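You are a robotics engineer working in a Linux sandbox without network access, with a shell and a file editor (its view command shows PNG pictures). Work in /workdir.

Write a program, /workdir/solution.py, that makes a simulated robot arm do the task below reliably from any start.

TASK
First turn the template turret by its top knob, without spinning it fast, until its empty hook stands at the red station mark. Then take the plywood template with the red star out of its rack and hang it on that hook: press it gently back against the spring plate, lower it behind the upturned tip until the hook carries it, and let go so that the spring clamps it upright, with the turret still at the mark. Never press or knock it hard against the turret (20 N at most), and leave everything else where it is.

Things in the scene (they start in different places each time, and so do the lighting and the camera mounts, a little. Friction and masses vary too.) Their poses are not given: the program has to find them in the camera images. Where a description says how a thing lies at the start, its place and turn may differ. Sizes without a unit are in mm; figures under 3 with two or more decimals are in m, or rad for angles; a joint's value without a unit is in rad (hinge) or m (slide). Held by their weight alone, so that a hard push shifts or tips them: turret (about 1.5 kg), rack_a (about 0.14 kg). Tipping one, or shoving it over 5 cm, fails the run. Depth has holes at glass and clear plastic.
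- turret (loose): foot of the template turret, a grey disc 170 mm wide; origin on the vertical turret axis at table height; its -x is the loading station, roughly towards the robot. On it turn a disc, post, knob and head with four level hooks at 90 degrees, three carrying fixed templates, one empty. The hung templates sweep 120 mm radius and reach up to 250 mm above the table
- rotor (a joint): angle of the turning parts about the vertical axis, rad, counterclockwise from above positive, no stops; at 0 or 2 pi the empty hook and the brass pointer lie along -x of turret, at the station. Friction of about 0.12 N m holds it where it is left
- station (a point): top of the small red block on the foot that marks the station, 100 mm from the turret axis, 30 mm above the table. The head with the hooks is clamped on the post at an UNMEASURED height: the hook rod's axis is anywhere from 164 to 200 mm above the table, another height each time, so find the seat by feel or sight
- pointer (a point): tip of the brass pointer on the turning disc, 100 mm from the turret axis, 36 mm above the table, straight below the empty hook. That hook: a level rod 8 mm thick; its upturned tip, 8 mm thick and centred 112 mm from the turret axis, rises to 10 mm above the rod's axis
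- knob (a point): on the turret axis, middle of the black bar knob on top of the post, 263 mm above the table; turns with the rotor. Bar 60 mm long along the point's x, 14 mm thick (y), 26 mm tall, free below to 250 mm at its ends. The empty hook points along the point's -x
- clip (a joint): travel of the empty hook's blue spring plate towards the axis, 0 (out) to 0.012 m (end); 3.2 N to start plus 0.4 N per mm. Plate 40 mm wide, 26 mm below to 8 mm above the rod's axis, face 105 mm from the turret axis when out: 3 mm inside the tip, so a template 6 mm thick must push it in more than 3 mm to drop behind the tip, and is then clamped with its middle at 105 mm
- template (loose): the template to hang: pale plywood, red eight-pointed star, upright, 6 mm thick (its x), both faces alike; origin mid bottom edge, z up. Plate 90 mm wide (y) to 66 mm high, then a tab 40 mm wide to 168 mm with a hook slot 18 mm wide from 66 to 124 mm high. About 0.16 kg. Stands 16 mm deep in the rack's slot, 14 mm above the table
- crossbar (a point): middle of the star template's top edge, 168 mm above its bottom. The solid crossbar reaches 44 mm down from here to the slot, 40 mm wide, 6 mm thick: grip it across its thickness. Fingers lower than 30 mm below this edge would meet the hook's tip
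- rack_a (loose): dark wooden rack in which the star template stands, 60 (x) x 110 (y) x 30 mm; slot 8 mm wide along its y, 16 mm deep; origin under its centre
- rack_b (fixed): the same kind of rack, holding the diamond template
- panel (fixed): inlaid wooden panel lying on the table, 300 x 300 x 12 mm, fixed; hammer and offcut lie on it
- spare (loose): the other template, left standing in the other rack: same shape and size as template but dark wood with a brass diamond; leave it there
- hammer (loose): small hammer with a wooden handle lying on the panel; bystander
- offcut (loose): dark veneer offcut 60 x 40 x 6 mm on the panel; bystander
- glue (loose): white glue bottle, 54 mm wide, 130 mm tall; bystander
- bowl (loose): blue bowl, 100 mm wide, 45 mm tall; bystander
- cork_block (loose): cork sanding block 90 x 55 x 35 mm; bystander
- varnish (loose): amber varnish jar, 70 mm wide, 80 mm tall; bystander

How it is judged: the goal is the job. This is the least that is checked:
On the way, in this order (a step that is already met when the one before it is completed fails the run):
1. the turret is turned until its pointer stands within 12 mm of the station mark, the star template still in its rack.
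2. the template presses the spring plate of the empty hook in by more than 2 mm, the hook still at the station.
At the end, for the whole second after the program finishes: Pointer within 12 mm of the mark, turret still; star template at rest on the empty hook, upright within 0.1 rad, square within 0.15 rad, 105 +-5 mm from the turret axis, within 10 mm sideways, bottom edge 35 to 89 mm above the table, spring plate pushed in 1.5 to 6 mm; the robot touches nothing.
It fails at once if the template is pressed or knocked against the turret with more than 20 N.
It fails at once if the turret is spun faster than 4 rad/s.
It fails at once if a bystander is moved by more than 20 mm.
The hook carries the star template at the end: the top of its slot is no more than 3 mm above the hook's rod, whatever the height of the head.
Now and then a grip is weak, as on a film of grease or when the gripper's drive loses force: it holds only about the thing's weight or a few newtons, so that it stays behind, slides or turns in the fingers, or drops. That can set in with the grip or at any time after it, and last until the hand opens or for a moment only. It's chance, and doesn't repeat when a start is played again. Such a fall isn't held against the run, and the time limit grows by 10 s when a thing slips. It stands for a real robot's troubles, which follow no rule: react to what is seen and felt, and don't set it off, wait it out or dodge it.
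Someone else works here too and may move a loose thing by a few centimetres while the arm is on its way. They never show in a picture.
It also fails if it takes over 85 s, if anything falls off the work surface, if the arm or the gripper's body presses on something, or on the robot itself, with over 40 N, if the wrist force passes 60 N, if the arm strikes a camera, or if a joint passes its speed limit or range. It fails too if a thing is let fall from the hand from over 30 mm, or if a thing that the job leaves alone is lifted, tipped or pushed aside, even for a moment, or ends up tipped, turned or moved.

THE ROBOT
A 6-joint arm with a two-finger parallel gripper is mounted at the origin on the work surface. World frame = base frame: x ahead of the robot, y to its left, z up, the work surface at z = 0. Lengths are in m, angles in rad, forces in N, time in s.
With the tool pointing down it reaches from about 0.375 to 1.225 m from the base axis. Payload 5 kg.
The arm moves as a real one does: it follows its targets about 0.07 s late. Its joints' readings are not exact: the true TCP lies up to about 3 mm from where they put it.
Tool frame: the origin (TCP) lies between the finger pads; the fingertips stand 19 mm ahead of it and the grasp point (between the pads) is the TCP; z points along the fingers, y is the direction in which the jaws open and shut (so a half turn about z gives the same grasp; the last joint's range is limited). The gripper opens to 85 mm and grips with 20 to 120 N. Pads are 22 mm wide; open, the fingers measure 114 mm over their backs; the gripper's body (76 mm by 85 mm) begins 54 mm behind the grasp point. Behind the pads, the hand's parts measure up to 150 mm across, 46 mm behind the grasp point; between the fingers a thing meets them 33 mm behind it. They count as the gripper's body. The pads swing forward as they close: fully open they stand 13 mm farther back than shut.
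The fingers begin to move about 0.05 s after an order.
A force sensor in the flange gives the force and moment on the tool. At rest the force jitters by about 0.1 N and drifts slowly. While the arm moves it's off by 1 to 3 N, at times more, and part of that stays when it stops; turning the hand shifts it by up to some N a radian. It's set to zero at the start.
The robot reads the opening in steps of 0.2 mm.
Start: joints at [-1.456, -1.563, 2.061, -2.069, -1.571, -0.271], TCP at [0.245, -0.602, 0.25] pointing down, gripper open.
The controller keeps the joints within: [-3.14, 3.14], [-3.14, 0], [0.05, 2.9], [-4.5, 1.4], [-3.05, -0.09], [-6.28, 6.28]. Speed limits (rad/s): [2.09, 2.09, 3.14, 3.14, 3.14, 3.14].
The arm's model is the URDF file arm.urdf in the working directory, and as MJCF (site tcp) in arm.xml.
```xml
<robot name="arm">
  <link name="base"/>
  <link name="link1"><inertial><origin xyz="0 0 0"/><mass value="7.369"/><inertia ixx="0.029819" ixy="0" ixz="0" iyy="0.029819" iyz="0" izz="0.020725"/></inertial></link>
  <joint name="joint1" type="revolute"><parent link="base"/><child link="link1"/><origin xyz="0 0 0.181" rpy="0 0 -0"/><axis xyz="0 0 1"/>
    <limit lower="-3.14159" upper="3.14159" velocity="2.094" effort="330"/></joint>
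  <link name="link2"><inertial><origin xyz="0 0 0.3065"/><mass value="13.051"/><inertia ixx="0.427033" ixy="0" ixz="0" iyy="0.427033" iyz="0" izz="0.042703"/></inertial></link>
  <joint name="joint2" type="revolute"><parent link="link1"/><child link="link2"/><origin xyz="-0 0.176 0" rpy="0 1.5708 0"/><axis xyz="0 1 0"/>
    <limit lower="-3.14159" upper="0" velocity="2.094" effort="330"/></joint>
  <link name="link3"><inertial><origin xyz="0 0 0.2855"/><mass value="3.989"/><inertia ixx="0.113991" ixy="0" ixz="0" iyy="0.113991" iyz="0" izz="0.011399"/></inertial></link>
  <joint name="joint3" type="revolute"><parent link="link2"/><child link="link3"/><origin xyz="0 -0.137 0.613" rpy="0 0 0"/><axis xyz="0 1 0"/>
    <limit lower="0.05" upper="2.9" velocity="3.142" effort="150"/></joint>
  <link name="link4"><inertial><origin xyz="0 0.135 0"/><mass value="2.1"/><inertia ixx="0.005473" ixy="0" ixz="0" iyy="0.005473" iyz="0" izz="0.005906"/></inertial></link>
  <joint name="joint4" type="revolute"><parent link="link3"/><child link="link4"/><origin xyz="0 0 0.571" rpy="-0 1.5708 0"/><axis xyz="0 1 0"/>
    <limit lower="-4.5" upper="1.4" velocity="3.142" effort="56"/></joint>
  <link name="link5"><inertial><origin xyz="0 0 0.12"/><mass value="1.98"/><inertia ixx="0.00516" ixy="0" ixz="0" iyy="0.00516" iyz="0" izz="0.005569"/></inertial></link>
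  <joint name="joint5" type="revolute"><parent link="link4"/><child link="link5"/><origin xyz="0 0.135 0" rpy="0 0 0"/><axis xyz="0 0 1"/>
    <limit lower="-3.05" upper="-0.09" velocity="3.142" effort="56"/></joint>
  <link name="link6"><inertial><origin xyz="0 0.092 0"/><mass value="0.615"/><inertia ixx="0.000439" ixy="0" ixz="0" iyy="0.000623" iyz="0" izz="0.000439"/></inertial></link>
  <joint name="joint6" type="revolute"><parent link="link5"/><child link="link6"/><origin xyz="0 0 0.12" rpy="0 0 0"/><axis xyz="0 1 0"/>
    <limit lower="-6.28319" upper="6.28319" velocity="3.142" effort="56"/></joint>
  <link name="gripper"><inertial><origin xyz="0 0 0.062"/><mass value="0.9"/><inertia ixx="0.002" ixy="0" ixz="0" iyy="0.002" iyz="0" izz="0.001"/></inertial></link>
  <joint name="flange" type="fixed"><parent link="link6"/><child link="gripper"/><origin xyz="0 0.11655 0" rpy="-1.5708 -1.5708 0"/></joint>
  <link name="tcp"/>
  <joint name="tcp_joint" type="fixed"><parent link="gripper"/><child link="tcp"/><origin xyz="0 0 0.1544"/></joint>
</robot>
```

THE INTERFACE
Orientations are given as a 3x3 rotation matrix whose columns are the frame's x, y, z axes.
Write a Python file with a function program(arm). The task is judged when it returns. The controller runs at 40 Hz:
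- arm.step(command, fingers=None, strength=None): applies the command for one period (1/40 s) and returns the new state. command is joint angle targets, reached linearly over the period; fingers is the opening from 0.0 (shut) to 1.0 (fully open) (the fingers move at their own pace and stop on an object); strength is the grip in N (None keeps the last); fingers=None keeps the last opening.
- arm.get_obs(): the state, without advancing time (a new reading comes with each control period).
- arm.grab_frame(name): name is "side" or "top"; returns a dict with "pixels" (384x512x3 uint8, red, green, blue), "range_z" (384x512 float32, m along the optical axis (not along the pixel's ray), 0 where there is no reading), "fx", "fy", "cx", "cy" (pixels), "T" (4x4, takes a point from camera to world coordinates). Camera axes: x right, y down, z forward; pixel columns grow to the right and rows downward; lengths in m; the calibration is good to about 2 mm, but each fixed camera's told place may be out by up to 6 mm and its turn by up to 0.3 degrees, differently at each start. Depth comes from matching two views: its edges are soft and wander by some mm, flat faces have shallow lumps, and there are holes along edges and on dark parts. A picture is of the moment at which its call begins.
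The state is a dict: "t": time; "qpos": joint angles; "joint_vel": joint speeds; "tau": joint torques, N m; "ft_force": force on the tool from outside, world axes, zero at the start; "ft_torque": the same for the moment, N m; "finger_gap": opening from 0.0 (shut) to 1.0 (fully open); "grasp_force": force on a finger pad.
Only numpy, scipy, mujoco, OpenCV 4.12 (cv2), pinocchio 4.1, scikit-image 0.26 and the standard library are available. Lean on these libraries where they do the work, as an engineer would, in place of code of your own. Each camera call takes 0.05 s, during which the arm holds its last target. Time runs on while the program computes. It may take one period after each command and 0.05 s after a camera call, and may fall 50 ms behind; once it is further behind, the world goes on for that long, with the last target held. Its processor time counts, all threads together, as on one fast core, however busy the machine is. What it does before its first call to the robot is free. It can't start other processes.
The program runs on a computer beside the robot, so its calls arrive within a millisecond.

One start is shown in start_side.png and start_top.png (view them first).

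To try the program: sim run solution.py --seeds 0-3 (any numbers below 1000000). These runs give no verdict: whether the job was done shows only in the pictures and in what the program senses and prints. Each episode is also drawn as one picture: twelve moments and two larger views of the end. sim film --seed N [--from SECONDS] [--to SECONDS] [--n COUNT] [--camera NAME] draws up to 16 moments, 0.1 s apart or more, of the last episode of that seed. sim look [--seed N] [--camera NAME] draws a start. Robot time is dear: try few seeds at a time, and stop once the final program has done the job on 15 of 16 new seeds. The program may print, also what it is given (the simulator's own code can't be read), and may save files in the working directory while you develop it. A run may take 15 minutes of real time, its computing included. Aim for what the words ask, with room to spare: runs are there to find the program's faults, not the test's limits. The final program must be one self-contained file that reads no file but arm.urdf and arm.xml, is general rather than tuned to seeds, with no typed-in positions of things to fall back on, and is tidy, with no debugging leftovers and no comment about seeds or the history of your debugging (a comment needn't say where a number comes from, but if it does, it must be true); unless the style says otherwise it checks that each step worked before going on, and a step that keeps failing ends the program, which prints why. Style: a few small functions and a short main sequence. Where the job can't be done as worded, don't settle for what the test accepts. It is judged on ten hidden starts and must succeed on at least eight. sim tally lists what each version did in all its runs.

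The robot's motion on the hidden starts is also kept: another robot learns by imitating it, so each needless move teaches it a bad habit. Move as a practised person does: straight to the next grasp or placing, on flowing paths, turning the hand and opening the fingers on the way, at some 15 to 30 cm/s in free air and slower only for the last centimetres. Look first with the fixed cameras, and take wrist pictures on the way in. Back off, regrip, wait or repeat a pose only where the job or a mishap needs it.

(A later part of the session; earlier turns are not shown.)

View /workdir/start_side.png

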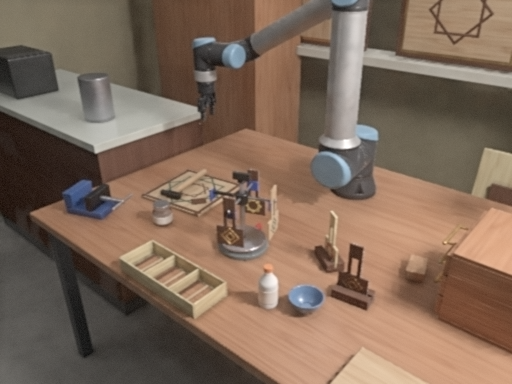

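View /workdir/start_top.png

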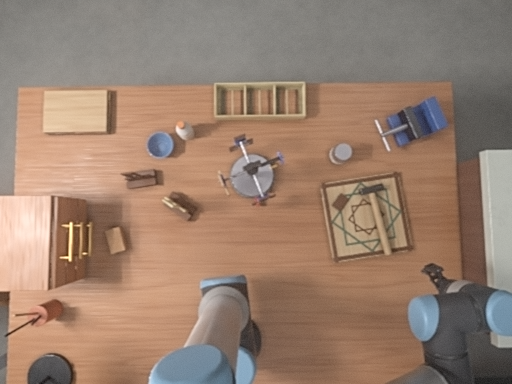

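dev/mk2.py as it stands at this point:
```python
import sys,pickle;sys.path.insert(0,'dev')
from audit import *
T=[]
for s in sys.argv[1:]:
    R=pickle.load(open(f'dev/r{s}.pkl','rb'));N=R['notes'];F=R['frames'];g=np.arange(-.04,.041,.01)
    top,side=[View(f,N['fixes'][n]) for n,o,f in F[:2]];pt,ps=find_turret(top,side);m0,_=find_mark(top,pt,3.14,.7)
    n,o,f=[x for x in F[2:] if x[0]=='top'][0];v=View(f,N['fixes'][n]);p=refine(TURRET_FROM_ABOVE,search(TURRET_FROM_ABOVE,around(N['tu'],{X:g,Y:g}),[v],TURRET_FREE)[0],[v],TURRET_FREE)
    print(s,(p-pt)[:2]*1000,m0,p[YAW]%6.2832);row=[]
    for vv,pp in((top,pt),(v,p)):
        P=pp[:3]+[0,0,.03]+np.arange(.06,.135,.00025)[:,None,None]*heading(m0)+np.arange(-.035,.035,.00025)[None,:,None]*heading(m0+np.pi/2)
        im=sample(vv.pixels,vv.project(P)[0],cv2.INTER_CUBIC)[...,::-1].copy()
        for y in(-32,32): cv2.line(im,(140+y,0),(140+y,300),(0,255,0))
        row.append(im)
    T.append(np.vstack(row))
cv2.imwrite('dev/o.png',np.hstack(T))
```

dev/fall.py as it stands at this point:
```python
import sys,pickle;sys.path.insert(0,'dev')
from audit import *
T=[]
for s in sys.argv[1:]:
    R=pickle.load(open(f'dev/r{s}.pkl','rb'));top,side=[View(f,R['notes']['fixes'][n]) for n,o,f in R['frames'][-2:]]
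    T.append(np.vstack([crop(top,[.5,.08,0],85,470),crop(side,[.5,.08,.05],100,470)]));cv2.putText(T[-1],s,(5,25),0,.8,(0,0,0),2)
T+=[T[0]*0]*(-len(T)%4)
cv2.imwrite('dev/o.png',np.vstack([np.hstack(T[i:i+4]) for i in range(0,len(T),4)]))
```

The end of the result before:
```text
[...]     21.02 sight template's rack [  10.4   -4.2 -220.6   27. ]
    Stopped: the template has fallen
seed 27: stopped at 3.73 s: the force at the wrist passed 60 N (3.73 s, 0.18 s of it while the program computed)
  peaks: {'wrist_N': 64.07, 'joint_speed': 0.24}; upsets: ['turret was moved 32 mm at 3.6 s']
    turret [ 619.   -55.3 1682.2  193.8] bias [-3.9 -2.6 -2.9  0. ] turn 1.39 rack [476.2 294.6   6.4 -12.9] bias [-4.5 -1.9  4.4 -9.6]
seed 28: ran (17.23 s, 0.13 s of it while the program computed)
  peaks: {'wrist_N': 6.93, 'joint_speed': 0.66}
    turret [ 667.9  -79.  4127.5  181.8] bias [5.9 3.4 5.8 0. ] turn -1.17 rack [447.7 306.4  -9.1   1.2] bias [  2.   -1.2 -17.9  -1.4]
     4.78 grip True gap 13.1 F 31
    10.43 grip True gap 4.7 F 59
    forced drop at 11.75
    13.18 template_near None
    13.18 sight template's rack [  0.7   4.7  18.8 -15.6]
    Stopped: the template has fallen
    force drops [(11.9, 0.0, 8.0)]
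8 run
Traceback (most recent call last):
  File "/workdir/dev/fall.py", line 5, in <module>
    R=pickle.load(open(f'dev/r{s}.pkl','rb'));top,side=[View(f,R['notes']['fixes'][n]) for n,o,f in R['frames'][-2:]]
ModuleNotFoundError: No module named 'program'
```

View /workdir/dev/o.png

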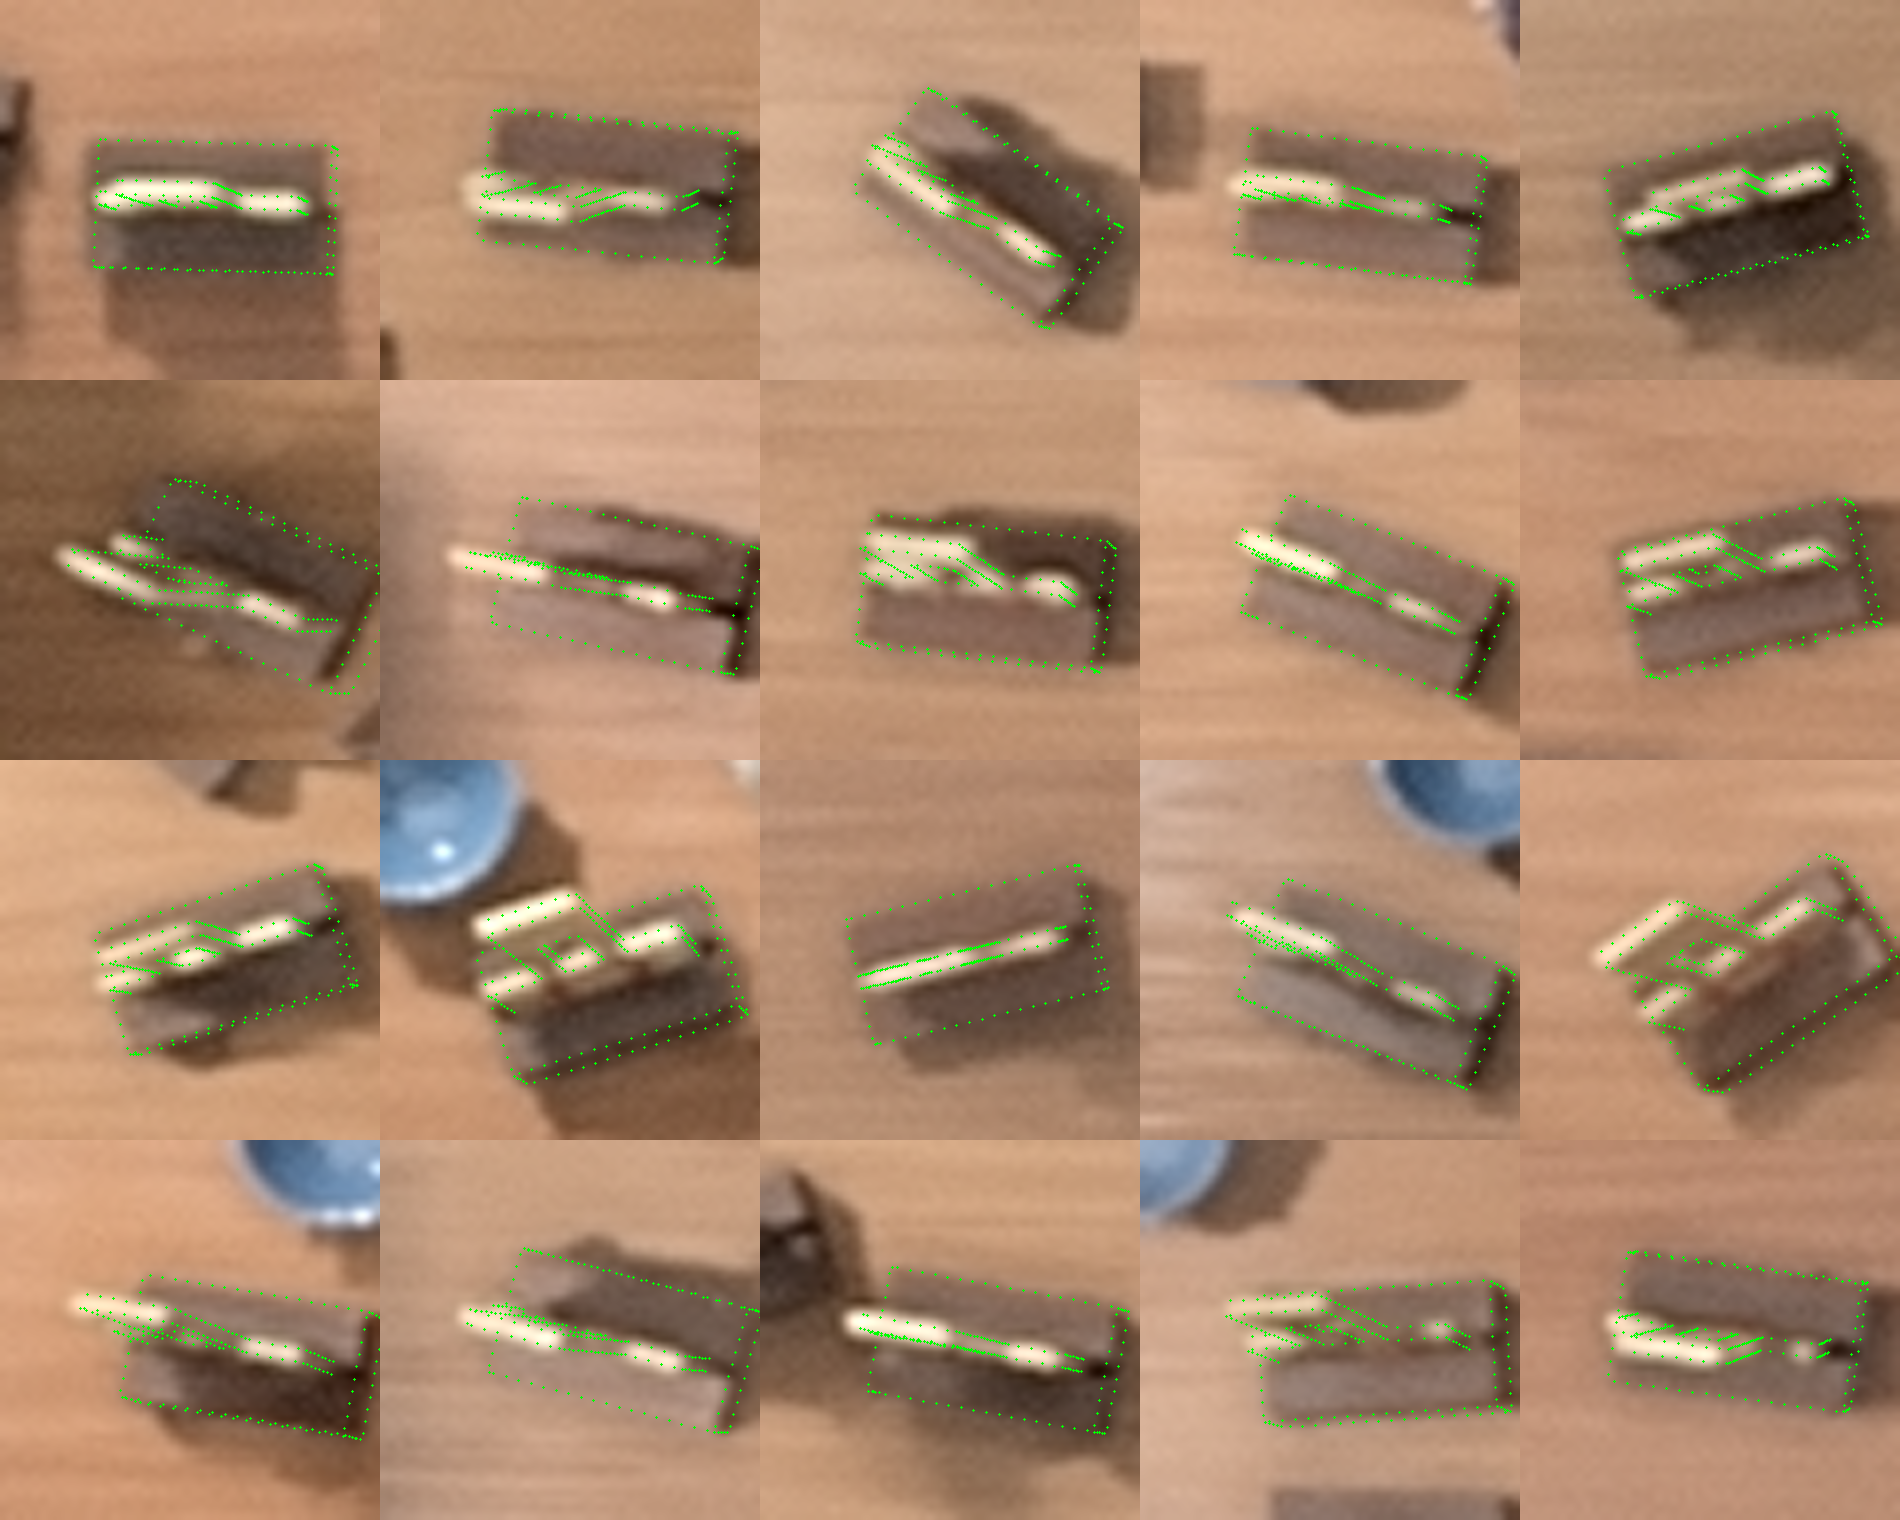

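```bash
cd /workdir; sed -i 's/,H=_H)/)/' dev/wrap.py; cat > dev/program.py <<'E'
class Shape: pass
E
python - <<'E'
import sys,pickle,re;sys.path.insert(0,'dev')
import mujoco,numpy as np
np.set_printoptions(precision=1,suppress=True,linewidth=200)
m=mujoco.MjModel.from_xml_path('arm.xml');d=mujoco.MjData(m)
def fk(q): d.qpos[:]=q;mujoco.mj_kinematics(m,d);return d.site_xpos[0].copy()
for s,t in((3,3.2),(13,3.5),(16,3.4),(20,3.8),(23,3.5),(24,3.4),(27,3.6)):
    try: R=pickle.load(open(f'dev/r{s}.pkl','rb'))
    except Exception as e: print(s,e);continue
    T=np.array([l[0]['t'] for l in R['log']]);Z=np.array([fk(l[0]['qpos'])[2] for l in R['log']])
    print(s,'z above grasp at upset',(np.interp([t-.05,t,t+.05],T,Z)-.276)*1000,'looks',[(round(o['t'],2),round((fk(o['qpos'])[2]-.276)*1000)) for n,o,f in R['frames'][2:4]])
E
grep -A12 "^seed 2[36]:" dev/out.txt | grep "mark\|seed"; python dev/fall.py 21 23 24 25 26 28; cp dev/o.png dev/o2.png; python dev/mk2.py 23 26
```

View /workdir/dev/o2.png

View /workdir/dev/o.png

```text
3 z above grasp at upset [35.7 31.2 25.9] looks [(2.85, 51), (3.48, 4)]
13 z above grasp at upset [13.9  9.3  5.4] looks [(2.99, 54), (3.62, 2)]
16 z above grasp at upset [4.7 2.1 0.9] looks [(2.76, 55), (3.41, 2)]
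20 z above grasp at upset [10.8  6.6  3.4] looks [(3.26, 54), (3.88, 2)]
23 z above grasp at upset [28.7 23.8 18.9] looks [(3.12, 55), (3.77, 2)]
24 z above grasp at upset [10.4  6.4  3.3] looks [(2.83, 55), (3.48, 2)]
27 z above grasp at upset [28.  22.9 17.9] looks [(3.23, 54)]
seed 23: ran (29.57 s, 0.28 s of it while the program computed)
     0.00 mark 2.957 (near 3.013) 238
     8.07 mark 2.898 (near 2.982) 290
    12.43 mark 3.009 (near 2.891) 92
    12.43 at_mark False 11.8 mm
seed 26: ran (24.89 s, 0.17 s of it while the program computed)
     0.00 mark 3.276 (near 2.914) 169
     9.37 mark 3.191 (near 3.279) 111
     9.37 at_mark False -8.8 mm
23 [21.1 16.8] 2.9566928037525737 2.8908840464720957
26 [ 0.3 -1.1] 3.275054548311281 3.2788722263122714
```

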